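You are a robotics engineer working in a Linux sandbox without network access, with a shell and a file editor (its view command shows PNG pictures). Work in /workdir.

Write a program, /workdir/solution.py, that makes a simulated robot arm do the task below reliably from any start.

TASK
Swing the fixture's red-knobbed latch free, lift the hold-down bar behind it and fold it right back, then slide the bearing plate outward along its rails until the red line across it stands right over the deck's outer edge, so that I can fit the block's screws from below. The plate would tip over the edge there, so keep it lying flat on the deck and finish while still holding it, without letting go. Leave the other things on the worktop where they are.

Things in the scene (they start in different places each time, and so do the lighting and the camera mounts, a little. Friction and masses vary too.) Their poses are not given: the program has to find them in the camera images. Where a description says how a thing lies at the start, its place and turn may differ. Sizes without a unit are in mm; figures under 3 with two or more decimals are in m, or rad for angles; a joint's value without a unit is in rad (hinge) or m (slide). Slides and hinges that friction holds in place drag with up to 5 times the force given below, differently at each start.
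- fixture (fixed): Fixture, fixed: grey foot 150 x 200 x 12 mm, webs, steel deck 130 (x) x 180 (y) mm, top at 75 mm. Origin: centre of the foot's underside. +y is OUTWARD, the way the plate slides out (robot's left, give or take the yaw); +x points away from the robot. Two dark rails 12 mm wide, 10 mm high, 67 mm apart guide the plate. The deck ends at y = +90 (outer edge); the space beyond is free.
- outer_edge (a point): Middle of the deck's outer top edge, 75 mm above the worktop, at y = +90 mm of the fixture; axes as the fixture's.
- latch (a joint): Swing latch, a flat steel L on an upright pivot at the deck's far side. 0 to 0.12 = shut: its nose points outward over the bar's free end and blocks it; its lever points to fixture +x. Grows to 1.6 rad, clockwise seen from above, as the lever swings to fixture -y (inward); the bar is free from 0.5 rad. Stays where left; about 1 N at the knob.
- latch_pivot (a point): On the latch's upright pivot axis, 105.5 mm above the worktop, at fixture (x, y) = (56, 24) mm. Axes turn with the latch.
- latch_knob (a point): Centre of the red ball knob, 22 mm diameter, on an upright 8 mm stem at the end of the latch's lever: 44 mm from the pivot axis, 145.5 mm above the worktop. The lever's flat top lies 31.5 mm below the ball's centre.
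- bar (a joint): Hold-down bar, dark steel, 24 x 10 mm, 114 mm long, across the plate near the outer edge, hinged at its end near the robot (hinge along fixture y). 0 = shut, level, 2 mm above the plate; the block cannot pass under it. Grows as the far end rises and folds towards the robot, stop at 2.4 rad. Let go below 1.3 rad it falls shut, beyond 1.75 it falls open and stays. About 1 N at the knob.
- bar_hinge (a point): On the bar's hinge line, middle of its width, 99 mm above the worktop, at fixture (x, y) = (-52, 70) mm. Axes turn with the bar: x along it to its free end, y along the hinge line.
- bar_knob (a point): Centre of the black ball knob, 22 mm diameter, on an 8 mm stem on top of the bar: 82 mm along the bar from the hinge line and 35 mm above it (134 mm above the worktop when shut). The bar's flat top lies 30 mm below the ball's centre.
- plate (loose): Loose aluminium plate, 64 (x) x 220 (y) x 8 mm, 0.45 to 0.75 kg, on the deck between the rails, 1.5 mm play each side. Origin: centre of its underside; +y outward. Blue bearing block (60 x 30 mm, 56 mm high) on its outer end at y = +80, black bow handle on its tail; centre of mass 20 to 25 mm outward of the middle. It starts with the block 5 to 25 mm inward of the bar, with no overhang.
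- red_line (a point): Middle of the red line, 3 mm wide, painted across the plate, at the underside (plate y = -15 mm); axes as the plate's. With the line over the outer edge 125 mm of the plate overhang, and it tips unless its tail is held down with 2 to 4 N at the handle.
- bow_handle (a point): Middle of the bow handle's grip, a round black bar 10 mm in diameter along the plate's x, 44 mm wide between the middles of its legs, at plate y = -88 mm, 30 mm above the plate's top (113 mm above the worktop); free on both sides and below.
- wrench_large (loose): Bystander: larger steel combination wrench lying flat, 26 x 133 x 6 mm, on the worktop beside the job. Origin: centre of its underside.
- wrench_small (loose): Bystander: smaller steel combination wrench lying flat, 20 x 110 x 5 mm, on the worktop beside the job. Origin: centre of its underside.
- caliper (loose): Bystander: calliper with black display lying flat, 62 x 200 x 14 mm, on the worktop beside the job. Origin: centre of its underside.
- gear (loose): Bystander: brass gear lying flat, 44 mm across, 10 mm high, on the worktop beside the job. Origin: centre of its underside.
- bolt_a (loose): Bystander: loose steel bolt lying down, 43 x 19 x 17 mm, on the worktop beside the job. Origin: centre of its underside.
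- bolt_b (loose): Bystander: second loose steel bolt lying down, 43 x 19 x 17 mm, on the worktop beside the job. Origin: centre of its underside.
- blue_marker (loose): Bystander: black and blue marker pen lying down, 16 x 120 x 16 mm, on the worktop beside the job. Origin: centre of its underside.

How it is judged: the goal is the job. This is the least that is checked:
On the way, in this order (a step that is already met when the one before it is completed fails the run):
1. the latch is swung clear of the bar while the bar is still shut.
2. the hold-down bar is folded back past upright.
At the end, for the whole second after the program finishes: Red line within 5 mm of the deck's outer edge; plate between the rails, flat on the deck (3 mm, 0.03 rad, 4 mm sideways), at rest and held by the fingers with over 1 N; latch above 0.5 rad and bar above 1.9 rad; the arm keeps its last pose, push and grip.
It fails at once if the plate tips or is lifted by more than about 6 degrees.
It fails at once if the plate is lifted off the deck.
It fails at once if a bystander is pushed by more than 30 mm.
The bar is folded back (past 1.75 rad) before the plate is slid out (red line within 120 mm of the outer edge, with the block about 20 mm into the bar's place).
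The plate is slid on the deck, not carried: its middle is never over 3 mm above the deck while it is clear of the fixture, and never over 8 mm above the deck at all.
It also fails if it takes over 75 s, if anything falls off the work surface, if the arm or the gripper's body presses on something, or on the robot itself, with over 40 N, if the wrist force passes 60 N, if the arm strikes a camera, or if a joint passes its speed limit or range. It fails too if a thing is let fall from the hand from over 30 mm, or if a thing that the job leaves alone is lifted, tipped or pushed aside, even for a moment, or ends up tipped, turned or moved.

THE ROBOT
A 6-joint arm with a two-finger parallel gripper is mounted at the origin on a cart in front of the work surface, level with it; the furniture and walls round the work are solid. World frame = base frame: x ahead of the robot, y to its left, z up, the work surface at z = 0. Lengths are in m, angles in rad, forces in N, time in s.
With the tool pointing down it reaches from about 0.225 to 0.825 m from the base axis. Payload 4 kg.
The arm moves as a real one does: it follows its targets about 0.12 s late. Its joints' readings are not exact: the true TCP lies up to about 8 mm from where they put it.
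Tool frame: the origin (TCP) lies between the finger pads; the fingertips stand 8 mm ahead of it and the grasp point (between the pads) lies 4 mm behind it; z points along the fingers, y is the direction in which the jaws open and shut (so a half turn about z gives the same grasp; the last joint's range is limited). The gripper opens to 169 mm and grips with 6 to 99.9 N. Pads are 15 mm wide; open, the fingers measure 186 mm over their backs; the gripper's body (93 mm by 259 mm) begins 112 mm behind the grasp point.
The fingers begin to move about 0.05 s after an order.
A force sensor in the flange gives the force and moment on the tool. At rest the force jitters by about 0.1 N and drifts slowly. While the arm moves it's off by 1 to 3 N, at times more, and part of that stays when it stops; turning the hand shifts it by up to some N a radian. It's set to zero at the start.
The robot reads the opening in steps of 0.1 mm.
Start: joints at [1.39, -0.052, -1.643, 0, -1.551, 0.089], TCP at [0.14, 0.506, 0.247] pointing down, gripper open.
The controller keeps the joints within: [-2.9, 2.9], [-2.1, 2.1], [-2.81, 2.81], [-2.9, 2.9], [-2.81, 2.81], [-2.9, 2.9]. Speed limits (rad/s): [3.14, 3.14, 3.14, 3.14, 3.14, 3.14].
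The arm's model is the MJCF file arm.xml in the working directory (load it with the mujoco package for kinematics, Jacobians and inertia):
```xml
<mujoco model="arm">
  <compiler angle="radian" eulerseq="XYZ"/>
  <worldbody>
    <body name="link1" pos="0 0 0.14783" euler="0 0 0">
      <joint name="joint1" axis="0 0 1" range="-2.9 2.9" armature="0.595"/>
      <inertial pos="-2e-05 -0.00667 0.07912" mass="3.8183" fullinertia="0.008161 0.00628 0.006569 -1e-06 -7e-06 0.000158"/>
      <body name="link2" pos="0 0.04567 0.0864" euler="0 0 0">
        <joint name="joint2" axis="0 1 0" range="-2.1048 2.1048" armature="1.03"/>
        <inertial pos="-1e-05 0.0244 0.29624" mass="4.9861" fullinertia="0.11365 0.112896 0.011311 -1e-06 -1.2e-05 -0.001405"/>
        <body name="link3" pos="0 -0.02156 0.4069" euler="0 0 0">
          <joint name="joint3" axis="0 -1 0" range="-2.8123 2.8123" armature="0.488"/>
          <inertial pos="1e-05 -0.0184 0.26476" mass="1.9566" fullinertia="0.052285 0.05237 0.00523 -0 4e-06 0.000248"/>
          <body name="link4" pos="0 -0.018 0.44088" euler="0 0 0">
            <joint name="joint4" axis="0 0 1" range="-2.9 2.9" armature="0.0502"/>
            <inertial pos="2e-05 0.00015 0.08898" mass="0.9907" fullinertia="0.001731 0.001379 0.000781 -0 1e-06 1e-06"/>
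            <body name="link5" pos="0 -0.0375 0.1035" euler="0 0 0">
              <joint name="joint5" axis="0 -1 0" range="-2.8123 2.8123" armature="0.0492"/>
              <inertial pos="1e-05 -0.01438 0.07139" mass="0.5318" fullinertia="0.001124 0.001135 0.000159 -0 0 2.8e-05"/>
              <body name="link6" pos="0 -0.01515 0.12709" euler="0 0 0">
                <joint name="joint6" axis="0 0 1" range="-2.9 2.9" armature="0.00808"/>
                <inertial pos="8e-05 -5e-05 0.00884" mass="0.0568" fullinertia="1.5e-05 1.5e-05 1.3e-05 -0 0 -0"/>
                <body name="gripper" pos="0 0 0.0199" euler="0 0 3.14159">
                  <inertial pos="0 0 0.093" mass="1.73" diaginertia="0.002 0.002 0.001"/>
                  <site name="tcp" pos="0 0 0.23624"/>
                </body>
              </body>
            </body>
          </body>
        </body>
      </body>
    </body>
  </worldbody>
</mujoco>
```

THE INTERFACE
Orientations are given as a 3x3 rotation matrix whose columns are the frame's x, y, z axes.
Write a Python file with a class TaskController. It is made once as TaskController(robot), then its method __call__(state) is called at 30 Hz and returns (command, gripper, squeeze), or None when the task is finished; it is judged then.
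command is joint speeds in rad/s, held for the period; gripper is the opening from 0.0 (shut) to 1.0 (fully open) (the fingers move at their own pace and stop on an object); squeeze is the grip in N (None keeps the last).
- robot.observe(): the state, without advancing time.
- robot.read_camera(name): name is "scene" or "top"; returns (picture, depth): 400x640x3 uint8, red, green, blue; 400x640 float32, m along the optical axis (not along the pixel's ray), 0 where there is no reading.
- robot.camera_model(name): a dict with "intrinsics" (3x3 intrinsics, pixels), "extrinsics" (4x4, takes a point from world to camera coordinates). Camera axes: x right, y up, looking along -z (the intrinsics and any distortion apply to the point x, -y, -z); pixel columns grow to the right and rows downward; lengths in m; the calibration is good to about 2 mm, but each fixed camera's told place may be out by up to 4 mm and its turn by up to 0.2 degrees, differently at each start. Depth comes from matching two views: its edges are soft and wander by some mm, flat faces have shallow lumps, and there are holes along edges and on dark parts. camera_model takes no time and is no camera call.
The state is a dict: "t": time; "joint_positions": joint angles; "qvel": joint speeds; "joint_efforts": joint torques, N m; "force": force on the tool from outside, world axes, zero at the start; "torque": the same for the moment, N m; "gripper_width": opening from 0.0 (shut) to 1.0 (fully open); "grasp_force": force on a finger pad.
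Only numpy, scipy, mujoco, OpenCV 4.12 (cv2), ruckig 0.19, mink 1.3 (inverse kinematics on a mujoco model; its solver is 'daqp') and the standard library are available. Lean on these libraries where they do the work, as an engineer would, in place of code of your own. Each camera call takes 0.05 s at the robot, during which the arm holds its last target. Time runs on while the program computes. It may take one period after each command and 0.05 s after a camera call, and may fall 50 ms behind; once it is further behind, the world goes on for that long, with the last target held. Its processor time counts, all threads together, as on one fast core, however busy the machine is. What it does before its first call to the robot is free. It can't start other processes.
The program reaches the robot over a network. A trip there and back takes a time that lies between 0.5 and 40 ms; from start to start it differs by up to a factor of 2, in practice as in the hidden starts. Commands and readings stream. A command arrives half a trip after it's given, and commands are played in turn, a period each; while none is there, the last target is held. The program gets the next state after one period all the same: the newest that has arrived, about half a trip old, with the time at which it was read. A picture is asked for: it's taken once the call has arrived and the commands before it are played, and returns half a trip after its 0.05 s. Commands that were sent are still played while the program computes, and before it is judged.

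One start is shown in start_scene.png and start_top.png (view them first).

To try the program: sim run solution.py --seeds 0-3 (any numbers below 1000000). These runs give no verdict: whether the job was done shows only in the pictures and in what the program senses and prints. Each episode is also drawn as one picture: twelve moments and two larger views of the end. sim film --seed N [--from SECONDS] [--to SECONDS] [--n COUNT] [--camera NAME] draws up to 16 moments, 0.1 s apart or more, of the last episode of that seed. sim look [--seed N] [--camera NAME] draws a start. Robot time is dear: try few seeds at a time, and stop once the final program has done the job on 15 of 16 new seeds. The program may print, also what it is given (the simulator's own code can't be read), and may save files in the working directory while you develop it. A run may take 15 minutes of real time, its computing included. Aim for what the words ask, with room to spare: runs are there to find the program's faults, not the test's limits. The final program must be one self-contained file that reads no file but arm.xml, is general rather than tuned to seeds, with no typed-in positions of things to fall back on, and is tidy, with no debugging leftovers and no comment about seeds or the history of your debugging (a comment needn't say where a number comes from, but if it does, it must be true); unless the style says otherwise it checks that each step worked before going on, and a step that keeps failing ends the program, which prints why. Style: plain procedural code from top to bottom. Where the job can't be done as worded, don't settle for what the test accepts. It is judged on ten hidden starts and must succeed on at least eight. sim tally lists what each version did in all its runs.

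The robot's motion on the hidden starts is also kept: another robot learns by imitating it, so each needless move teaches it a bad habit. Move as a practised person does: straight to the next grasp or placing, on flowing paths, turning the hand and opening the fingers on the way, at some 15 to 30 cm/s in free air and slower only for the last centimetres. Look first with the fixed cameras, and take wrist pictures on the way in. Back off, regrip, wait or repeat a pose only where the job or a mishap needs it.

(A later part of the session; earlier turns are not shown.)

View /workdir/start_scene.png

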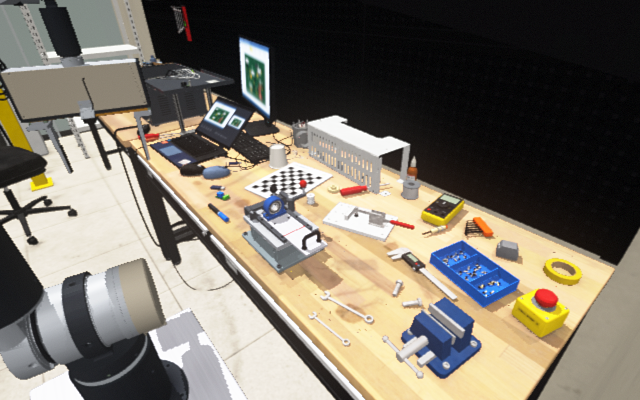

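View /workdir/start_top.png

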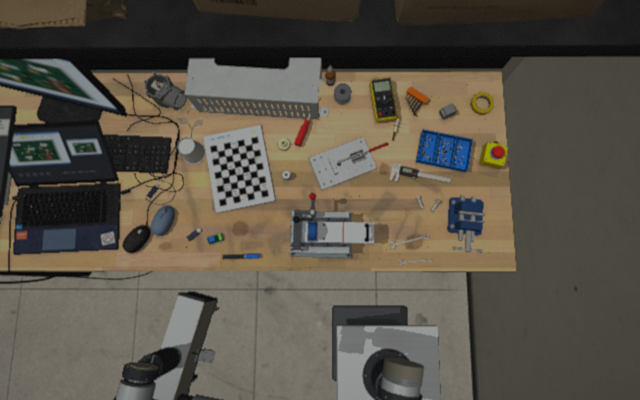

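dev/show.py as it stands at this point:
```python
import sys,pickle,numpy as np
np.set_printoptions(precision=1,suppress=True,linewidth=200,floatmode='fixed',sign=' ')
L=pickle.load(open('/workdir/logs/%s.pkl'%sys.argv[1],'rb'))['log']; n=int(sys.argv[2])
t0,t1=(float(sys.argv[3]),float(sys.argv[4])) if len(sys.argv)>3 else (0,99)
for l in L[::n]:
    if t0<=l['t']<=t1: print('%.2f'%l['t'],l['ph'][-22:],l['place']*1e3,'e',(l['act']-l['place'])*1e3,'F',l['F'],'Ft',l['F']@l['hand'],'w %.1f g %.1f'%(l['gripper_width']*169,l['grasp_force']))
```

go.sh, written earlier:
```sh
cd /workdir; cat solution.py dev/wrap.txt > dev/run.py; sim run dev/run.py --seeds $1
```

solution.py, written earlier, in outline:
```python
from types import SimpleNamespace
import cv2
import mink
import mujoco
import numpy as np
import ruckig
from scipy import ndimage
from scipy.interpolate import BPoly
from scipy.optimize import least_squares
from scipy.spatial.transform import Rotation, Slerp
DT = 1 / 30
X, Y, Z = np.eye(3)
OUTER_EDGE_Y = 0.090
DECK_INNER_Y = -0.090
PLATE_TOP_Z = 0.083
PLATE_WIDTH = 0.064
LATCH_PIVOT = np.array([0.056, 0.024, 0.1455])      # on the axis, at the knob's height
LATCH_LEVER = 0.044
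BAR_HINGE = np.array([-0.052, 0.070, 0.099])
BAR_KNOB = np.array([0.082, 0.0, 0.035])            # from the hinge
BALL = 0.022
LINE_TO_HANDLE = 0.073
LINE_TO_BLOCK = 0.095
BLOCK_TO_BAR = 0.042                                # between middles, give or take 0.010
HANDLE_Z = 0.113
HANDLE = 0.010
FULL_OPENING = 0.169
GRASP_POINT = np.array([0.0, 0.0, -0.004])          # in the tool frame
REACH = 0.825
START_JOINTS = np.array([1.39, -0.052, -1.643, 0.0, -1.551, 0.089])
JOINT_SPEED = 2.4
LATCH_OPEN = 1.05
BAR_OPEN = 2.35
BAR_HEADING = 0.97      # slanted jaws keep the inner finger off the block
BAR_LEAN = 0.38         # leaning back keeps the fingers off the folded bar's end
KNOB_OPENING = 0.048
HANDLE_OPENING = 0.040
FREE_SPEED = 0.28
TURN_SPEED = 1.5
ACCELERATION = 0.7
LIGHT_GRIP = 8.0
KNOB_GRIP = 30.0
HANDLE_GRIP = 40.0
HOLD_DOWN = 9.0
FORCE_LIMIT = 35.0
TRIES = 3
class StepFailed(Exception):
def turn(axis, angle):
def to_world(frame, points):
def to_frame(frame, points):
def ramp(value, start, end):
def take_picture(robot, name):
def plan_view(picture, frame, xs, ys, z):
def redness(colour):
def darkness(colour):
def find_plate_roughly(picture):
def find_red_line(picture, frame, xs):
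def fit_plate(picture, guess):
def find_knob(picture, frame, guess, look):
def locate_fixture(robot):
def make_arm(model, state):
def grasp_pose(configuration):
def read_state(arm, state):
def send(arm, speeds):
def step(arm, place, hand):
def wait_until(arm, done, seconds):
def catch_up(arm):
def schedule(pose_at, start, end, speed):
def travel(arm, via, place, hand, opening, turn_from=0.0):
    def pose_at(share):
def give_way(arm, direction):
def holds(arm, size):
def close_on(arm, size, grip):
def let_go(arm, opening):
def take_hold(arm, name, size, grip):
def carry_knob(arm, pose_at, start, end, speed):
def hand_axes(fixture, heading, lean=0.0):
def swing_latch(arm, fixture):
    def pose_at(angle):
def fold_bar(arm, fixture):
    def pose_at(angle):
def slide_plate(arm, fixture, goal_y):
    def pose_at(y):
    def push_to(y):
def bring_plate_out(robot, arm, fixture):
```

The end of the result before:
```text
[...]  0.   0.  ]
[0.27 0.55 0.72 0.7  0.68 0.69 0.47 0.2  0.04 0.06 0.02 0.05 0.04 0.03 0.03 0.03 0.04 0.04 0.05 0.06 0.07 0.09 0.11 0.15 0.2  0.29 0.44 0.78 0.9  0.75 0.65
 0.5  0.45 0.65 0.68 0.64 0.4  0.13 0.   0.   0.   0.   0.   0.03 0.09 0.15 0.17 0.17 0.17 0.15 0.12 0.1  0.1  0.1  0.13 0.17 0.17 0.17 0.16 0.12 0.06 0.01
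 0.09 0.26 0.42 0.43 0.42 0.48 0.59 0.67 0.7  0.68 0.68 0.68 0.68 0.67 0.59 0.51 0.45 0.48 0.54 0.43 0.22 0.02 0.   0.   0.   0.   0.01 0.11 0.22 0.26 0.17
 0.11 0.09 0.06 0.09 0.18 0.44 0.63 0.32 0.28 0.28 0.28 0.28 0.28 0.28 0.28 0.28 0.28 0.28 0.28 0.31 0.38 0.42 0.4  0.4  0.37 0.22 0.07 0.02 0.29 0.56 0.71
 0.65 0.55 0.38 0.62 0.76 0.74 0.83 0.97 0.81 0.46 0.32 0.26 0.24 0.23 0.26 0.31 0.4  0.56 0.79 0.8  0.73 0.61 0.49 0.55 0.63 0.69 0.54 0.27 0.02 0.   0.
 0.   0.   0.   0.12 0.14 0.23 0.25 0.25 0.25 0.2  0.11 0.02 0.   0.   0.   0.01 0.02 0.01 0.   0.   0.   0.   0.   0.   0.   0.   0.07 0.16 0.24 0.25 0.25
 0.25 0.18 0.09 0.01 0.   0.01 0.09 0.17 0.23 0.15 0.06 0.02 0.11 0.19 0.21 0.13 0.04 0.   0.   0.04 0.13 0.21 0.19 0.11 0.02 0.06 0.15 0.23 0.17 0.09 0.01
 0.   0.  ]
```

```bash
cd /workdir; bash dev/go.sh 0-1
```

```text
seed 0: ran (17.29 s, 0.09 s of it while the program computed)
  peaks (forces smoothed over 0.04 s; joint_speed as a share of its limit): {'wrist_N': 13.35, 'joint_speed': 0.57}
  printed:
    [0.46361114 0.19741631 0.        ] -0.2438007371454381 -0.05500000000000002 0.0
    latch err [ 2.37424464 -2.78186607] 0.02076761348030952
    bar shift [0.10598277 0.12119758 0.29660925]
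    bar y [ 0.2  0.2  0.2 -0.  -0.2 -0.1  0.3  0.6  0.7  0.8  1.1  1.4  1.7  2.
      2.2  2.3] end 2.3259359765516465
    handle shift [-0.22689877 -1.74590857  0.50735844]
    Stopped: the plate did not come to rest pressed on the deck
    log 0.1762
seed 1: ran (17.41 s, 0.11 s of it while the program computed)
  peaks (forces smoothed over 0.04 s; joint_speed as a share of its limit): {'wrist_N': 13.03, 'joint_speed': 0.56}
  printed:
    [0.51784869 0.26758568 0.        ] 0.018488383177711648 -0.07400000000000004 0.03407771158700715
    latch err [ 5.33548456 -7.38080455] 0.026937730037627956
    bar shift [0.13165421 0.00801621 0.40615774]
    bar y [ 0.   0.   0.  -0.1 -0.2 -0.1  0.2  0.4  0.6  0.7  1.   1.3  1.6  1.9
      2.1  2.2] end 2.3332675185232117
    handle shift [ 0.18297114 -0.16012881  0.53724011]
    Stopped: the plate did not come to rest pressed on the deck
    log 0.1685
seed 0 drawn, picture: /workdir/pics/film_9_0.png
seed 1 drawn, picture: /workdir/pics/film_9_1.png
2 run
```

```bash
cd /workdir; python dev/show.py 0.1762 3 2.6 17| cut -c1-170;  python dev/show.py 0.1685 3 11.5 17| cut -c1-170
```

View /workdir/pics/film_9_0.png

```text
2.69 wing_latch/travel/step [ 566.4  196.6  153.6] e [-0.8  0.2 22.9] F [-0.1 -0.2 -0.2] Ft [-0.2 -0.1  0.2] w 47.9 g 0.0
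2.79 wing_latch/travel/step [ 566.4  196.6  147.0] e [ 0.0 -0.4 13.9] F [ 0.1  0.4 -1.1] Ft [ 0.4  0.0  1.1] w 47.9 g 0.0
2.89 wing_latch/travel/step [ 566.4  196.6  145.5] e [-0.0 -0.5  5.6] F [-0.2 -0.5 -0.7] Ft [-0.5 -0.1  0.7] w 47.9 g 0.0
2.99 ake_hold/close_on/step [ 566.4  196.6  145.5] e [ 0.1 -0.4  1.7] F [-0.3 -0.1 -0.3] Ft [-0.1 -0.3  0.3] w 47.9 g 0.0
3.09 ake_hold/close_on/step [ 566.4  196.6  145.5] e [ 0.3 -0.3  0.9] F [ 0.2  0.4  0.2] Ft [ 0.5  0.1 -0.2] w 40.4 g 0.0
3.19 ake_hold/close_on/step [ 566.4  196.6  145.5] e [ 0.3 -0.3  0.7] F [ 0.2 -0.4  0.1] Ft [-0.4  0.3 -0.1] w 27.3 g 0.0
3.29 ake_hold/close_on/step [ 568.1  196.0  146.1] e [ 1.0 -0.4  0.3] F [ 5.0 -0.5  0.3] Ft [ 0.8  5.0 -0.3] w 21.1 g 8.0
3.39 _latch/carry_knob/step [ 568.6  195.8  146.2] e [ 0.6 -0.2  0.0] F [ 3.0 -1.1  5.0] Ft [-0.3  3.1 -5.0] w 20.4 g 30.0
3.49 _latch/carry_knob/step [ 568.6  195.4  146.2] e [ 0.7  0.2  0.0] F [ 2.9 -0.7  4.4] Ft [-0.0  3.0 -4.4] w 20.4 g 30.0
3.59 _latch/carry_knob/step [ 568.2  194.0  146.2] e [ 1.1  1.5  0.0] F [ 3.3  0.4  3.5] Ft [ 1.3  3.1 -3.5] w 20.4 g 30.0
3.69 _latch/carry_knob/step [ 567.2  191.1  146.2] e [ 1.8  3.5  0.0] F [ 3.0 -0.7  3.2] Ft [ 0.4  3.0 -3.2] w 20.4 g 30.0
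3.79 _latch/carry_knob/step [ 565.4  186.8  146.2] e [ 3.2  5.5 -0.0] F [ 2.4 -1.4  3.7] Ft [-0.2  2.8 -3.7] w 20.4 g 30.0
3.89 _latch/carry_knob/step [ 562.5  181.6  146.2] e [ 4.8  7.0  0.0] F [ 5.0 -0.7  2.4] Ft [ 2.2  4.6 -2.4] w 20.4 g 30.0
3.99 _latch/carry_knob/step [ 558.6  176.4  146.2] e [ 6.3  7.1  0.1] F [ 6.2 -0.3  3.0] Ft [ 4.0  4.8 -3.0] w 20.4 g 30.0
4.09 _latch/carry_knob/step [ 554.1  171.8  146.2] e [ 7.5  6.5  0.1] F [ 7.3 -1.8  2.4] Ft [ 4.5  5.9 -2.4] w 20.4 g 30.0
4.19 _latch/carry_knob/step [ 549.3  168.0  146.2] e [ 8.1  5.4  0.1] F [ 8.1 -3.3  2.3] Ft [ 5.3  7.0 -2.3] w 20.4 g 30.0
4.29 _latch/carry_knob/step [ 544.9  165.3  146.2] e [ 7.7  3.9  0.1] F [ 8.0 -3.3  2.1] Ft [ 6.0  6.2 -2.1] w 20.4 g 30.0
4.39 _latch/carry_knob/step [ 541.7  163.7  146.2] e [ 6.2  2.5  0.1] F [ 8.2 -3.9  2.0] Ft [ 6.5  6.4 -2.0] w 20.4 g 30.0
4.49 _latch/carry_knob/step [ 540.0  162.7  146.2] e [ 4.2  1.5  0.1] F [ 8.8 -4.5  1.8] Ft [ 7.1  6.8 -1.8] w 20.4 g 30.0
4.59 _latch/carry_knob/step [ 539.5  162.3  146.2] e [ 2.2  0.9  0.0] F [ 8.8 -4.4  1.8] Ft [ 7.3  6.7 -1.8] w 20.4 g 30.0
4.69 let_go/wait_until/step [ 539.5  162.0  146.2] e [ 0.9  0.7  0.0] F [ 8.2 -4.3  2.6] Ft [ 6.8  6.4 -2.6] w 20.4 g 30.0
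4.79 let_go/wait_until/step [ 539.5  162.0  146.2] e [-0.5  0.5 -0.5] F [ 4.8 -4.2 -0.2] Ft [ 3.4  5.3  0.2] w 25.9 g 0.0
4.89 fold_bar/travel/step [ 539.5  162.0  146.6] e [-2.2  0.1 -1.6] F [ 5.2 -4.1 -0.4] Ft [ 3.8  5.4  0.4] w 43.8 g 0.0
4.99 fold_bar/travel/step [ 539.5  162.1  149.7] e [-1.9 -0.0 -4.1] F [ 5.4 -4.5  0.0] Ft [ 3.9  5.8 -0.0] w 47.5 g 0.0
5.09 fold_bar/travel/step [ 539.2  163.1  156.8] e [ -0.8  -0.7 -10.3] F [ 5.0 -4.1 -1.2] Ft [ 3.7  5.4  1.2] w 47.9 g 0.0
5.19 fold_bar/travel/step [ 538.1  166.6  167.2] e [ -0.2  -4.4 -15.5] F [ 4.7 -5.1 -1.0] Ft [ 3.1  6.2  1.0] w 47.9 g 0.0
5.29 fold_bar/travel/step [ 535.7  175.0  178.7] e [  1.9 -10.7 -17.2] F [ 5.4 -5.4 -0.7] Ft [ 3.6  6.7  0.7] w 47.9 g 0.0
5.39 fold_bar/travel/step [ 531.5  189.0  187.6] e [  5.0 -18.3 -14.3] F [ 5.1 -5.1 -0.4] Ft [ 3.4  6.4  0.4] w 47.9 g 0.0
5.49 fold_bar/travel/step [ 526.4  206.6  190.8] e [  7.2 -23.9  -7.0] F [ 5.4 -5.8  1.3] Ft [ 3.3  7.2 -1.3] w 47.9 g 0.0
5.59 fold_bar/travel/step [ 521.2  224.2  187.3] e [  7.9 -25.2   2.5] F [ 4.2 -4.1  1.1] Ft [ 2.6  5.3 -1.1] w 47.9 g 0.0
5.69 fold_bar/travel/step [ 516.8  238.9  177.8] e [  7.0 -22.2  12.7] F [ 5.2 -4.2  2.0] Ft [ 3.4  5.7 -2.0] w 47.9 g 0.0
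5.79 fold_bar/travel/step [ 513.9  248.8  164.5] e [  4.4 -14.6  21.2] F [ 2.8 -0.5  2.3] Ft [ 2.5  1.5 -2.3] w 47.9 g 0.0
5.89 fold_bar/travel/step [ 512.5  253.5  151.1] e [ 3.9 -6.9 22.5] F [ 4.8 -3.5  1.3] Ft [ 3.3  4.9 -1.3] w 47.9 g 0.0
5.99 fold_bar/travel/step [ 512.1  255.1  140.8] e [ 1.6 -2.5 18.0] F [ 5.2 -2.3 -0.0] Ft [ 4.0  4.0  0.0] w 47.9 g 0.0
6.09 fold_bar/travel/step [ 512.0  255.3  135.3] e [ 0.3 -0.5 10.9] F [ 5.0 -3.3 -0.7] Ft [ 3.6  4.9  0.7] w 47.9 g 0.0
6.19 fold_bar/travel/step [ 512.0  255.3  134.0] e [-0.1 -0.1  4.2] F [ 4.7 -4.1 -0.6] Ft [ 3.0  5.5  0.6] w 47.9 g 0.0
6.29 ake_hold/close_on/step [ 512.0  255.3  134.0] e [-0.0 -0.2  1.1] F [ 2.3 -2.2  0.1] Ft [ 1.4  2.9 -0.1] w 47.9 g 0.0
6.39 ake_hold/close_on/step [ 512.0  255.3  134.0] e [ 0.2 -0.1  0.5] F [ 0.4 -0.4  0.4] Ft [ 0.3  0.5 -0.4] w 40.4 g 0.0
6.49 ake_hold/close_on/step [ 512.0  255.3  134.0] e [ 0.3 -0.1  0.4] F [ 0.2  0.1  0.1] Ft [ 0.3 -0.0 -0.1] w 27.3 g 0.0
6.59 ake_hold/close_on/step [ 512.1  255.4  134.2] e [ 0.1  0.0  0.2] F [-0.7  1.5  0.4] Ft [-0.2 -1.7 -0.4] w 21.1 g 8.0
6.69 ld_bar/carry_knob/step [ 512.1  255.4  134.3] e [ 0.0  0.0  0.1] F [-0.8  1.2  0.5] Ft [-0.3 -1.5 -0.5] w 20.5 g 30.0
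6.79 ld_bar/carry_knob/step [ 511.9  255.5  134.9] e [ 0.3 -0.0 -0.5] F [-0.6  1.3  0.5] Ft [-0.1 -1.5 -0.5] w 20.5 g 30.0
6.89 ld_bar/carry_knob/step [ 510.8  255.7  137.4] e [ 1.4 -0.3 -3.0] F [-0.2  0.3  0.9] Ft [-0.1 -0.3 -0.9] w 20.5 g 30.0
6.99 ld_bar/carry_knob/step [ 508.6  256.3  141.8] e [ 3.4 -0.9 -7.1] F [ 3.4  1.8 -1.1] Ft [ 3.8 -0.6  1.1] w 20.5 g 30.0
7.09 ld_bar/carry_knob/step [ 505.6  257.0  147.1] e [ 4.9 -1.4 -9.7] F [ 4.5  2.5 -2.2] Ft [ 4.9 -1.6  2.2] w 20.5 g 30.0
7.19 ld_bar/carry_knob/step [ 501.9  258.0  152.6] e [  5.8  -1.8 -10.6] F [ 4.8  1.2 -1.3] Ft [ 4.8 -1.1  1.3] w 20.5 g 30.0
7.29 ld_bar/carry_knob/step [ 497.3  259.1  158.4] e [  6.6  -2.0 -11.1] F [ 2.7  1.3 -2.8] Ft [ 2.5 -1.7  2.8] w 20.5 g 30.0
7.39 ld_bar/carry_knob/step [ 490.3  260.9  165.7] e [  9.3  -2.5 -12.5] F [ 1.7  1.1 -2.2] Ft [ 1.4 -1.5  2.2] w 20.5 g 30.0
7.49 ld_bar/carry_knob/step [ 478.7  263.7  174.7] e [ 14.8  -3.5 -14.1] F [ 1.2 -0.5 -3.5] Ft [ 1.3  0.2  3.5] w 20.5 g 30.0
7.59 ld_bar/carry_knob/step [ 464.9  267.2  182.0] e [ 19.4  -4.4 -12.6] F [ 2.4 -2.6 -3.2] Ft [ 2.9  1.9  3.2] w 20.5 g 30.0
7.69 ld_bar/carry_knob/step [ 450.1  270.8  186.6] e [21.9 -4.9 -8.9] F [ 2.7 -2.1 -2.0] Ft [ 3.2  1.4  2.0] w 20.5 g 30.0
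7.79 ld_bar/carry_knob/step [ 434.8  274.6  188.4] e [23.0 -5.0 -4.3] F [ 3.3 -1.9 -1.3] Ft [ 3.6  1.0  1.4] w 20.5 g 30.0
7.89 ld_bar/carry_knob/step [ 419.4  278.5  187.4] e [23.5 -5.1  0.4] F [ 5.3  1.5 -0.2] Ft [ 4.7 -2.7  0.5] w 20.5 g 30.0
7.99 ld_bar/carry_knob/step [ 404.4  282.2  183.6] e [23.3 -4.9  5.1] F [ 3.8 -0.0  1.1] Ft [ 3.8 -0.9 -0.7] w 20.5 g 30.0
8.09 ld_bar/carry_knob/step [ 390.3  285.7  177.1] e [21.5 -4.1  9.6] F [ 3.0  0.3  3.1] Ft [ 3.4 -1.1 -2.5] w 20.5 g 30.0
8.19 ld_bar/carry_knob/step [ 377.6  288.9  168.1] e [19.5 -3.5 13.7] F [ 2.5  1.4  4.6] Ft [ 3.2 -1.9 -3.9] w 20.5 g 30.0
8.29 ld_bar/carry_knob/step [ 366.9  291.5  157.4] e [16.5 -2.5 17.0] F [ 1.3  1.4  5.5] Ft [ 2.7 -1.6 -4.9] w 20.5 g 30.0
8.39 ld_bar/carry_knob/step [ 359.5  293.4  147.0] e [11.9 -1.1 17.4] F [-1.5  1.7  7.0] Ft [ 0.7 -1.3 -7.2] w 20.5 g 30.0
8.49 ld_bar/carry_knob/step [ 355.2  294.5  139.2] e [  6.9   0.3  14.5] F [-2.4  2.6  5.9] Ft [-0.6 -1.9 -6.6] w 20.5 g 30.0
8.59 ld_bar/carry_knob/step [ 353.1  295.0  134.6] e [  3.0   1.4  10.0] F [-2.4  2.6  4.6] Ft [-1.0 -1.9 -5.4] w 20.5 g 30.0
8.69 ld_bar/carry_knob/step [ 352.5  295.1  133.1] e [ 0.5  2.1  5.4] F [-2.6  2.8  4.9] Ft [-1.1 -2.1 -5.7] w 20.5 g 30.0
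8.79 tch_up/wait_until/step [ 352.5  295.1  133.0] e [-0.8  2.5  2.6] F [-2.2  2.8  5.1] Ft [-0.7 -2.1 -5.8] w 20.5 g 30.0
8.89 tch_up/wait_until/step [ 352.5  295.1  133.0] e [-1.1  2.6  1.8] F [-3.0  2.7  5.8] Ft [-1.2 -1.9 -6.7] w 20.5 g 30.0
8.99 tch_up/wait_until/step [ 352.5  295.1  133.0] e [-1.1  2.6  1.7] F [-3.1  2.6  6.0] Ft [-1.1 -1.8 -6.9] w 20.5 g 30.0
9.09 let_go/wait_until/step [ 352.5  295.1  133.0] e [-1.1  2.6  1.7] F [-3.4  2.7  6.0] Ft [-1.4 -1.8 -7.1] w 20.5 g 30.0
9.19 _plate_out/travel/step [ 352.5  295.1  133.1] e [-1.1 -0.7  1.1] F [-1.6 -8.3  4.1] Ft [ 2.0  8.4 -3.7] w 32.5 g 0.0
9.29 _plate_out/travel/step [ 351.9  295.3  134.6] e [ 0.2 -2.2 -0.8] F [ 0.6 -4.3  2.4] Ft [ 2.4  4.0 -1.6] w 46.0 g 0.0
9.39 _plate_out/travel/step [ 349.4  295.9  141.0] e [ 2.6 -2.7 -7.2] F [ 0.4 -3.2  2.3] Ft [ 1.9  3.0 -1.7] w 47.7 g 0.0
9.49 _plate_out/travel/step [ 344.6  296.9  153.6] e [  5.6  -4.6 -17.4] F [ 0.4 -4.4  0.5] Ft [ 1.6  4.2  0.1] w 47.9 g 0.0
9.59 _plate_out/travel/step [ 338.6  297.0  171.2] e [  8.3  -3.4 -24.5] F [ 1.6 -4.3  1.4] Ft [ 2.9  3.8 -0.4] w 47.9 g 0.0
9.69 _plate_out/travel/step [ 334.4  293.7  188.8] e [  7.4   1.2 -26.3] F [ 1.0 -3.7  1.6] Ft [ 2.3  3.3 -0.8] w 47.9 g 0.0
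9.79 _plate_out/travel/step [ 333.9  285.5  202.5] e [  2.3   9.1 -22.3] F [-3.9 -1.3  2.6] Ft [-2.3  2.2 -3.7] w 47.9 g 0.0
9.89 _plate_out/travel/step [ 337.4  271.7  212.8] e [ -3.1  18.0 -17.3] F [-1.4 -3.0  2.6] Ft [ 0.3  3.2 -2.7] w 43.6 g 0.0
9.99 _plate_out/travel/step [ 345.4  250.6  220.1] e [ -9.9  27.4 -12.8] F [-1.5 -1.3  2.0] Ft [-0.4  1.7 -2.3] w 40.4 g 0.0
10.09 _plate_out/travel/step [ 356.5  225.6  223.4] e [-15.2  34.5  -7.4] F [-0.4 -2.6  3.0] Ft [ 1.1  2.6 -2.8] w 40.1 g 0.0
10.19 _plate_out/travel/step [ 368.6  200.4  223.3] e [-17.5  36.7  -2.1] F [-0.4 -2.2  2.9] Ft [ 0.9  2.3 -2.8] w 40.0 g 0.0
10.29 _plate_out/travel/step [ 381.0  175.4  220.8] e [-18.4  36.8   2.1] F [ 0.6 -3.6  1.8] Ft [ 1.8  3.4 -1.5] w 40.0 g 0.0
10.39 _plate_out/travel/step [ 393.5  150.8  215.8] e [-18.7  36.3   6.3] F [ 0.4 -3.4  1.2] Ft [ 1.4  3.2 -1.0] w 40.0 g 0.0
10.49 _plate_out/travel/step [ 405.8  127.0  208.1] e [-18.6  35.4  10.4] F [ 0.6 -4.7  1.5] Ft [ 1.8  4.4 -1.3] w 40.0 g 0.0
10.59 _plate_out/travel/step [ 417.3  105.0  196.8] e [-17.6  33.0  15.4] F [ 0.7 -3.6  2.0] Ft [ 1.7  3.3 -1.9] w 40.0 g 0.0
10.69 _plate_out/travel/step [ 426.3   88.0  182.0] e [-14.4  26.4  20.5] F [ 1.6 -4.4  2.3] Ft [ 2.7  3.9 -2.3] w 40.0 g 0.0
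10.79 _plate_out/travel/step [ 431.8   77.6  164.9] e [-10.7  17.4  24.4] F [-0.3 -6.4  1.1] Ft [ 1.3  6.2 -1.1] w 40.0 g 0.0
10.89 _plate_out/travel/step [ 434.5   72.7  146.1] e [-6.4  9.0 27.1] F [ 1.6 -6.0 -1.2] Ft [ 3.0  5.4  1.2] w 40.0 g 0.0
10.99 _plate_out/travel/step [ 435.2   71.3  129.4] e [-0.2  3.7 27.7] F [ 4.5 -3.9 -0.6] Ft [ 5.3  2.7  0.6] w 40.0 g 0.0
11.09 _plate_out/travel/step [ 435.3   71.2  118.3] e [  1.2   1.0  21.3] F [ 1.0 -5.0 -0.5] Ft [ 2.2  4.6  0.5] w 40.0 g 0.0
11.19 _plate_out/travel/step [ 435.3   71.2  113.7] e [  1.1   0.2  12.1] F [ 0.1 -3.7 -1.1] Ft [ 1.0  3.6  1.1] w 40.0 g 0.0
11.29 _plate_out/travel/step [ 435.3   71.2  113.0] e [ 0.6  0.2  4.7] F [ 0.1 -4.4 -1.0] Ft [ 1.2  4.2  1.0] w 40.0 g 0.0
11.39 ake_hold/close_on/step [ 435.3   71.2  113.0] e [ 0.5  0.1  1.7] F [ 0.4 -2.1  0.3] Ft [ 0.9  2.0 -0.3] w 40.0 g 0.0
11.49 ake_hold/close_on/step [ 435.3   71.2  113.0] e [ 0.5  0.1  1.0] F [-0.4 -0.1  0.1] Ft [-0.3  0.2 -0.1] w 32.5 g 0.0
11.59 ake_hold/close_on/step [ 435.3   71.2  113.0] e [ 0.4  0.1  0.7] F [ 0.1  0.3  0.3] Ft [-0.0 -0.3 -0.3] w 19.2 g 0.0
11.69 ake_hold/close_on/step [ 434.8   70.1  113.4] e [-0.2 -0.8  0.2] F [-0.4 -3.1  0.7] Ft [ 0.4  3.1 -0.7] w 9.6 g 8.0
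11.79 ake_hold/close_on/step [ 434.6   69.5  113.5] e [-0.1 -0.3  0.1] F [-0.0 -2.7  3.4] Ft [ 0.6  2.6 -3.4] w 8.9 g 40.0
11.89 ide_plate/push_to/step [ 434.7   69.7  113.6] e [-0.1 -0.5 -0.1] F [ 0.4 -2.9  3.8] Ft [ 1.1  2.7 -3.8] w 8.9 g 40.0
11.99 ide_plate/push_to/step [ 435.1   71.3  113.7] e [-0.5 -2.1 -0.2] F [-0.1 -2.6  3.7] Ft [ 0.6  2.6 -3.7] w 8.9 g 40.0
12.09 ide_plate/push_to/step [ 436.0   75.1  113.8] e [-1.4 -5.8 -0.2] F [-0.3 -3.2  2.3] Ft [ 0.5  3.2 -2.3] w 8.9 g 40.0
12.19 ide_plate/push_to/step [ 437.5   81.2  114.0] e [ -2.8 -11.7  -0.5] F [ -2.5 -10.5   8.4] Ft [ 0.1 10.8 -8.4] w 8.9 g 40.0
12.29 ide_plate/push_to/step [ 439.6   89.6  114.3] e [ -3.9 -15.4  -0.7] F [-1.8 -8.1  6.1] Ft [ 0.2  8.3 -6.1] w 8.9 g 40.0
12.39 ide_plate/push_to/step [ 442.0   99.1  114.4] e [ -4.8 -17.7  -0.9] F [-1.9 -7.3  4.8] Ft [-0.1  7.5 -4.8] w 8.9 g 40.0
12.49 ide_plate/push_to/step [ 444.4  108.7  114.6] e [ -5.0 -18.5  -1.0] F [-1.5 -6.0  4.7] Ft [-0.0  6.2 -4.7] w 8.9 g 40.0
12.59 ide_plate/push_to/step [ 446.8  118.3  114.7] e [ -5.0 -18.6  -1.1] F [-1.8 -5.7  3.6] Ft [-0.4  6.0 -3.6] w 8.9 g 40.0
12.69 ide_plate/push_to/step [ 449.2  127.9  114.8] e [ -5.1 -18.6  -1.2] F [-1.7 -6.1  3.3] Ft [-0.1  6.3 -3.3] w 8.9 g 40.0
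12.79 ide_plate/push_to/step [ 451.5  137.5  114.8] e [ -5.1 -18.5  -1.3] F [-1.5 -5.3  2.7] Ft [-0.1  5.5 -2.7] w 8.9 g 40.0
12.89 ide_plate/push_to/step [ 453.9  147.1  114.7] e [ -5.1 -18.4  -1.2] F [-1.6 -6.0  2.9] Ft [-0.1  6.2 -2.9] w 8.9 g 40.0
12.99 ide_plate/push_to/step [ 456.3  156.7  114.5] e [ -5.1 -18.5  -1.0] F [-1.4 -6.7  3.8] Ft [ 0.3  6.8 -3.8] w 8.9 g 40.0
13.09 ide_plate/push_to/step [ 458.7  166.3  114.3] e [ -5.0 -18.7  -0.8] F [-1.5 -6.5  4.3] Ft [ 0.2  6.7 -4.3] w 8.9 g 40.0
13.19 ide_plate/push_to/step [ 461.1  175.9  114.1] e [ -5.0 -18.8  -0.7] F [-1.4 -7.1  5.5] Ft [ 0.3  7.2 -5.5] w 8.9 g 40.0
13.29 ide_plate/push_to/step [ 463.5  185.5  114.0] e [ -5.0 -19.0  -0.5] F [-1.8 -7.7  5.8] Ft [ 0.1  7.9 -5.8] w 8.9 g 40.0
13.39 ide_plate/push_to/step [ 465.8  194.8  113.9] e [ -4.9 -18.7  -0.4] F [-1.4 -8.1  6.7] Ft [ 0.6  8.2 -6.7] w 8.9 g 40.0
13.49 ide_plate/push_to/step [ 467.7  202.5  113.8] e [ -4.4 -17.2  -0.4] F [-2.5 -7.7  6.9] Ft [-0.6  8.1 -6.9] w 8.9 g 40.0
13.59 ide_plate/push_to/step [ 469.0  207.9  113.8] e [ -3.6 -14.3  -0.3] F [-1.6 -8.1  7.0] Ft [ 0.4  8.3 -7.0] w 8.9 g 40.0
13.69 ide_plate/push_to/step [ 469.8  210.9  113.7] e [ -2.7 -11.0  -0.3] F [-1.5 -7.7  8.1] Ft [ 0.4  7.9 -8.1] w 8.9 g 40.0
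13.79 ide_plate/push_to/step [ 470.0  211.9  113.7] e [-1.9 -7.9 -0.2] F [-2.3 -8.7  8.1] Ft [-0.1  9.0 -8.1] w 8.9 g 40.0
13.89 ide_plate/push_to/step [ 470.1  211.9  113.6] e [-1.5 -6.1 -0.2] F [-2.0 -8.4  8.1] Ft [ 0.1  8.6 -8.1] w 8.9 g 40.0
13.99 ide_plate/push_to/step [ 470.1  211.9  113.6] e [-1.3 -5.6 -0.2] F [-2.4 -9.0  8.8] Ft [-0.2  9.3 -8.8] w 8.9 g 40.0
14.09 ide_plate/push_to/step [ 470.1  211.9  113.6] e [-1.3 -5.5 -0.2] F [-2.6 -9.0  8.4] Ft [-0.3  9.4 -8.4] w 8.9 g 40.0
14.19 ide_plate/push_to/step [ 470.1  211.9  113.6] e [-1.3 -5.5 -0.1] F [-2.6 -9.2  8.7] Ft [-0.3  9.5 -8.7] w 8.9 g 40.0
14.29 ide_plate/push_to/step [ 470.1  211.9  113.6] e [-1.3 -5.5 -0.1] F [-2.6 -8.7  8.5] Ft [-0.4  9.0 -8.5] w 8.9 g 40.0
14.39 ide_plate/push_to/step [ 470.1  211.9  113.5] e [-1.3 -5.5 -0.1] F [-2.7 -8.8  8.6] Ft [-0.5  9.2 -8.6] w 8.9 g 40.0
14.49 ide_plate/push_to/step [ 470.1  211.9  113.5] e [-1.3 -5.5 -0.1] F [-2.6 -8.9  8.6] Ft [-0.3  9.2 -8.6] w 8.9 g 40.0
14.59 ide_plate/push_to/step [ 470.1  211.9  113.5] e [-1.3 -5.5 -0.1] F [-2.6 -8.7  8.4] Ft [-0.5  9.1 -8.4] w 8.9 g 40.0
14.69 ide_plate/push_to/step [ 470.1  211.9  113.5] e [-1.3 -5.5 -0.1] F [-2.8 -8.9  8.7] Ft [-0.5  9.3 -8.7] w 8.9 g 40.0
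14.79 ide_plate/push_to/step [ 470.1  211.9  113.5] e [-1.3 -5.5 -0.1] F [-2.8 -9.1  8.6] Ft [-0.5  9.5 -8.6] w 8.9 g 40.0
14.89 ide_plate/push_to/step [ 470.1  211.9  113.5] e [-1.3 -5.5 -0.0] F [-2.8 -8.9  9.1] Ft [-0.6  9.3 -9.1] w 8.9 g 40.0
14.99 ide_plate/push_to/step [ 470.1  211.9  113.5] e [-1.3 -5.5 -0.0] F [-2.2 -8.9  8.7] Ft [-0.0  9.2 -8.7] w 8.9 g 40.0
15.09 ide_plate/push_to/step [ 470.1  211.9  113.5] e [-1.3 -5.5 -0.0] F [-2.8 -8.9  8.8] Ft [-0.5  9.3 -8.8] w 8.9 g 40.0
15.19 ide_plate/push_to/step [ 470.1  211.9  113.4] e [-1.3 -5.5  0.0] F [-2.6 -8.6  8.6] Ft [-0.4  9.0 -8.6] w 8.9 g 40.0
15.29 ide_plate/push_to/step [ 470.1  211.9  113.4] e [-1.3 -5.5  0.0] F [-2.8 -8.6  8.7] Ft [-0.7  9.0 -8.7] w 8.9 g 40.0
15.39 ide_plate/push_to/step [ 470.1  211.9  113.4] e [-1.3 -5.5  0.0] F [-2.8 -9.0  8.6] Ft [-0.5  9.4 -8.6] w 8.9 g 40.0
15.49 ide_plate/push_to/step [ 470.1  211.9  113.4] e [-1.3 -5.5  0.0] F [-2.6 -9.0  8.4] Ft [-0.4  9.4 -8.4] w 8.9 g 40.0
15.59 ide_plate/push_to/step [ 470.1  211.9  113.4] e [-1.3 -5.5  0.0] F [-3.0 -9.0  9.0] Ft [-0.7  9.5 -9.0] w 8.9 g 40.0
15.69 ide_plate/push_to/step [ 470.1  211.9  113.4] e [-1.3 -5.5  0.1] F [-2.9 -9.1  8.5] Ft [-0.6  9.5 -8.5] w 8.9 g 40.0
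15.79 ide_plate/push_to/step [ 470.1  211.9  113.4] e [-1.3 -5.5  0.1] F [-2.4 -8.9  8.5] Ft [-0.2  9.2 -8.5] w 8.9 g 40.0
15.89  [ 470.1  211.9  113.3] e [-1.3 -5.5  0.1] F [-2.6 -9.1  9.2] Ft [-0.3  9.5 -9.2] w 8.9 g 40.0
11.51 ake_hold/close_on/step [ 525.9  113.8  113.0] e [ 0.3  0.2  0.8] F [ 0.1  0.0  0.1] Ft [ 0.1 -0.0 -0.1] w 23.9 g 0.0
11.61 ake_hold/close_on/step [ 526.0  113.8  113.2] e [ 0.2 -0.1  0.5] F [ 0.6 -0.8 -1.4] Ft [ 0.6  0.9  1.4] w 10.0 g 3.4
11.71 ake_hold/close_on/step [ 526.1  113.7  113.5] e [ 0.1 -0.1  0.2] F [ 0.2 -0.5  1.0] Ft [ 0.2  0.5 -1.0] w 8.9 g 40.0
11.81 ide_plate/push_to/step [ 526.1  113.7  113.6] e [ 0.0 -0.1  0.1] F [-0.4  0.1  1.6] Ft [-0.4 -0.2 -1.6] w 8.9 g 40.0
11.91 ide_plate/push_to/step [ 526.1  114.7  113.6] e [ 0.1 -1.1  0.0] F [-0.2  0.2  2.6] Ft [-0.2 -0.2 -2.6] w 8.9 g 40.0
12.01 ide_plate/push_to/step [ 526.0  117.9  113.7] e [ 0.1 -4.2 -0.1] F [ 0.3 -1.8  5.3] Ft [ 0.3  1.8 -5.3] w 8.9 g 40.0
12.11 ide_plate/push_to/step [ 525.9  123.5  113.9] e [ 0.2 -9.8 -0.3] F [ 0.3 -2.9  5.0] Ft [ 0.3  2.9 -5.0] w 8.9 g 40.0
12.21 ide_plate/push_to/step [ 525.7  131.5  114.1] e [ -0.3 -16.4  -0.5] F [ 0.2 -8.4  5.8] Ft [ 0.0  8.4 -5.8] w 8.9 g 40.0
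12.31 ide_plate/push_to/step [ 525.6  141.1  114.2] e [ -0.3 -19.6  -0.6] F [ 0.2 -7.7  4.7] Ft [ 0.1  7.7 -4.7] w 8.9 g 40.0
12.41 ide_plate/push_to/step [ 525.4  151.0  114.4] e [ -0.3 -20.9  -0.8] F [-0.3 -7.3  4.9] Ft [-0.5  7.3 -4.9] w 8.9 g 40.0
12.51 ide_plate/push_to/step [ 525.2  160.9  114.5] e [ -0.2 -21.1  -0.9] F [-0.3 -6.5  4.8] Ft [-0.4  6.5 -4.8] w 8.9 g 40.0
12.61 ide_plate/push_to/step [ 525.0  170.9  114.6] e [ -0.2 -21.2  -1.0] F [-0.1 -6.1  3.6] Ft [-0.2  6.1 -3.6] w 8.9 g 40.0
12.71 ide_plate/push_to/step [ 524.8  180.8  114.7] e [ -0.2 -21.2  -1.1] F [-0.0 -6.7  3.9] Ft [-0.2  6.7 -3.9] w 8.9 g 40.0
12.81 ide_plate/push_to/step [ 524.7  190.8  114.8] e [ -0.2 -21.2  -1.2] F [-0.0 -5.7  2.6] Ft [-0.1  5.7 -2.6] w 8.9 g 40.0
12.91 ide_plate/push_to/step [ 524.5  200.7  114.9] e [ -0.2 -21.2  -1.2] F [ 0.4 -6.0  2.3] Ft [ 0.3  6.0 -2.3] w 8.9 g 40.0
13.01 ide_plate/push_to/step [ 524.3  210.6  114.8] e [ -0.1 -21.2  -1.2] F [-0.3 -6.7  3.1] Ft [-0.4  6.7 -3.1] w 8.9 g 40.0
13.11 ide_plate/push_to/step [ 524.1  220.6  114.6] e [ -0.0 -21.2  -1.0] F [-0.2 -5.6  3.4] Ft [-0.3  5.6 -3.4] w 8.9 g 40.0
13.21 ide_plate/push_to/step [ 523.9  230.5  114.4] e [  0.1 -21.3  -0.8] F [ 0.1 -6.6  4.8] Ft [-0.1  6.6 -4.8] w 8.9 g 40.0
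13.31 ide_plate/push_to/step [ 523.7  240.5  114.2] e [  0.2 -21.5  -0.6] F [ 0.4 -6.8  4.5] Ft [ 0.3  6.8 -4.5] w 8.9 g 40.0
13.41 ide_plate/push_to/step [ 523.5  250.4  114.0] e [  0.4 -21.6  -0.4] F [-0.3 -7.9  4.8] Ft [-0.4  7.9 -4.8] w 8.9 g 40.0
13.51 ide_plate/push_to/step [ 523.4  260.0  113.9] e [  0.6 -21.3  -0.3] F [-0.2 -7.8  6.3] Ft [-0.3  7.8 -6.3] w 8.9 g 40.0
13.61 ide_plate/push_to/step [ 523.2  268.0  113.8] e [  0.6 -19.7  -0.2] F [ 0.1 -8.2  6.3] Ft [-0.1  8.2 -6.3] w 8.9 g 40.0
13.71 ide_plate/push_to/step [ 523.1  273.6  113.7] e [  0.7 -16.7  -0.1] F [-0.2 -7.9  6.6] Ft [-0.4  7.9 -6.6] w 8.9 g 40.0
13.81 ide_plate/push_to/step [ 523.1  276.7  113.6] e [  0.7 -13.3  -0.0] F [ 0.3 -8.5  7.0] Ft [ 0.1  8.5 -7.0] w 8.9 g 40.0
13.91 ide_plate/push_to/step [ 523.0  277.7  113.5] e [  0.7 -10.0   0.1] F [ 0.0 -8.6  7.5] Ft [-0.1  8.6 -7.5] w 8.9 g 40.0
14.01 ide_plate/push_to/step [ 523.0  277.8  113.5] e [ 0.7 -8.2  0.1] F [ 0.1 -8.8  7.9] Ft [-0.1  8.8 -7.9] w 8.9 g 40.0
14.11 ide_plate/push_to/step [ 523.0  277.8  113.4] e [ 0.7 -7.7  0.1] F [-0.3 -9.3  8.5] Ft [-0.5  9.3 -8.5] w 8.9 g 40.0
14.21 ide_plate/push_to/step [ 523.0  277.8  113.4] e [ 0.7 -7.7  0.2] F [-0.4 -9.2  8.5] Ft [-0.6  9.2 -8.5] w 8.9 g 40.0
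14.31 ide_plate/push_to/step [ 523.0  277.8  113.4] e [ 0.7 -7.7  0.2] F [-0.1 -9.1  8.6] Ft [-0.3  9.1 -8.6] w 8.9 g 40.0
14.41 ide_plate/push_to/step [ 523.0  277.8  113.4] e [ 0.7 -7.7  0.2] F [-0.5 -9.2  8.2] Ft [-0.7  9.1 -8.2] w 8.9 g 40.0
14.51 ide_plate/push_to/step [ 523.0  277.8  113.4] e [ 0.7 -7.7  0.2] F [-0.2 -9.0  8.5] Ft [-0.4  9.0 -8.5] w 8.9 g 40.0
14.61 ide_plate/push_to/step [ 523.0  277.8  113.3] e [ 0.7 -7.7  0.3] F [-0.8 -9.3  8.7] Ft [-0.9  9.3 -8.7] w 8.9 g 40.0
14.71 ide_plate/push_to/step [ 523.0  277.8  113.3] e [ 0.7 -7.7  0.3] F [-0.4 -9.3  8.4] Ft [-0.5  9.3 -8.4] w 8.9 g 40.0
14.81 ide_plate/push_to/step [ 523.0  277.8  113.3] e [ 0.7 -7.7  0.3] F [-0.3 -9.5  8.4] Ft [-0.5  9.5 -8.4] w 8.9 g 40.0
14.91 ide_plate/push_to/step [ 523.0  277.8  113.3] e [ 0.7 -7.7  0.3] F [-0.6 -9.4  8.7] Ft [-0.7  9.3 -8.7] w 8.9 g 40.0
15.01 ide_plate/push_to/step [ 523.0  277.8  113.3] e [ 0.7 -7.7  0.3] F [-0.4 -9.5  8.6] Ft [-0.6  9.5 -8.6] w 8.9 g 40.0
15.11 ide_plate/push_to/step [ 523.0  277.8  113.3] e [ 0.7 -7.7  0.3] F [-0.3 -9.4  8.4] Ft [-0.5  9.4 -8.4] w 8.9 g 40.0
15.21 ide_plate/push_to/step [ 523.0  277.8  113.2] e [ 0.7 -7.7  0.3] F [-0.5 -9.5  8.7] Ft [-0.7  9.5 -8.7] w 8.9 g 40.0
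15.31 ide_plate/push_to/step [ 523.0  277.8  113.2] e [ 0.7 -7.7  0.3] F [-0.2 -9.3  8.7] Ft [-0.4  9.3 -8.7] w 8.9 g 40.0
15.41 ide_plate/push_to/step [ 523.0  277.8  113.2] e [ 0.7 -7.7  0.4] F [-0.4 -9.5  8.6] Ft [-0.6  9.5 -8.6] w 8.9 g 40.0
15.51 ide_plate/push_to/step [ 523.0  277.8  113.2] e [ 0.7 -7.7  0.4] F [-0.5 -9.2  8.9] Ft [-0.7  9.1 -8.9] w 8.9 g 40.0
15.61 ide_plate/push_to/step [ 523.0  277.8  113.2] e [ 0.7 -7.7  0.4] F [-0.3 -9.2  8.8] Ft [-0.5  9.2 -8.8] w 8.9 g 40.0
15.71 ide_plate/push_to/step [ 523.0  277.8  113.2] e [ 0.7 -7.7  0.4] F [-0.8 -9.2  8.7] Ft [-0.9  9.2 -8.7] w 8.9 g 40.0
15.81 ide_plate/push_to/step [ 523.0  277.8  113.2] e [ 0.7 -7.7  0.4] F [-0.3 -9.1  9.0] Ft [-0.4  9.1 -9.0] w 8.9 g 40.0
15.91 ide_plate/push_to/step [ 523.0  277.8  113.2] e [ 0.7 -7.7  0.4] F [-0.4 -8.9  8.8] Ft [-0.6  8.9 -8.8] w 8.9 g 40.0
16.01  [ 523.0  277.8  113.2] e [ 0.7 -7.7  0.4] F [-0.5 -9.5  8.8] Ft [-0.7  9.5 -8.8] w 8.9 g 40.0
```

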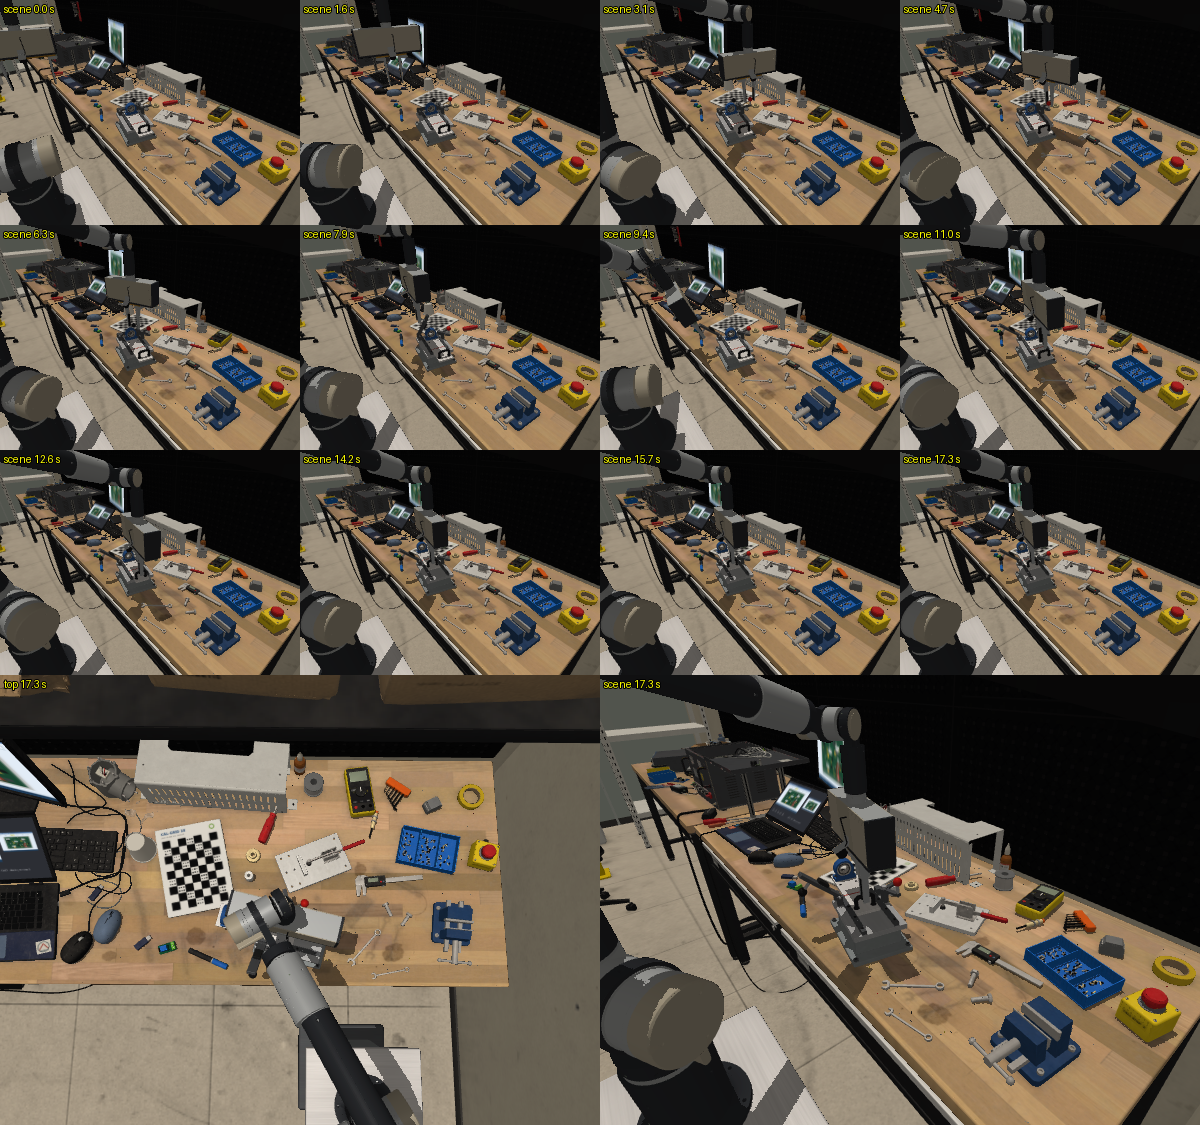

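```bash
cd /workdir; cat > dev/chk.py <<'E'
import sys,pickle,numpy as np,cv2
sys.path.insert(0,'.')
import solution as S
from types import SimpleNamespace as N
class R:
    def __init__(s,p): s.p={n:(a,m) for n,a,m in p}
    def read_camera(s,n): return s.p[n][0]
    def camera_model(s,n): return s.p[n][1]
rows=[]
for k in sys.argv[1:]:
    D=pickle.load(open(f'logs/{k}.pkl','rb')); r0=R(D['pics'][:2]); r1=R(D['pics'][-2:])
    fx=S.locate_fixture(r0); top0=S.take_picture(r0,'top'); ft=S.fit_plate(top0,S.find_plate_roughly(top0))
    ft=N(origin=S.to_world(ft,-fx.line_y*S.Y),yaw=fx.yaw)
    sc=S.take_picture(r1,'scene'); tp=S.take_picture(r1,'top')
    edge=N(origin=S.to_world(fx.scene_frame,.09*S.Y),yaw=fx.yaw)
    try: print(k,'scene miss %.1f'%(1e3*S.find_red_line(sc,edge,np.arange(-.026,-.007,.001))))
    except Exception as e: print(k,e)
    xs=np.arange(-.16,.12,.0007);ys=np.arange(-.05,.24,.0007); im=[]
    for p,f,z in((sc,fx.scene_frame,.083),(tp,ft,.083),(top0,ft,.075)):
        v=np.clip(S.plan_view(p,f,xs,ys,z),0,255).astype(np.uint8)
        for y in(.09,.215): v[::5,int(round((y+.05)/.0007))]=[0,255,0]
        im.append(v[::-1,::-1,::-1])
    rows.append(np.hstack(im))
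cv2.imwrite('pics/chk.png',np.vstack(rows[:4]))
E
python dev/chk.py 0.1762 0.1685
```

View /workdir/pics/chk.png

```text
0.1762 scene miss -0.8
0.1685 scene miss -7.6
```

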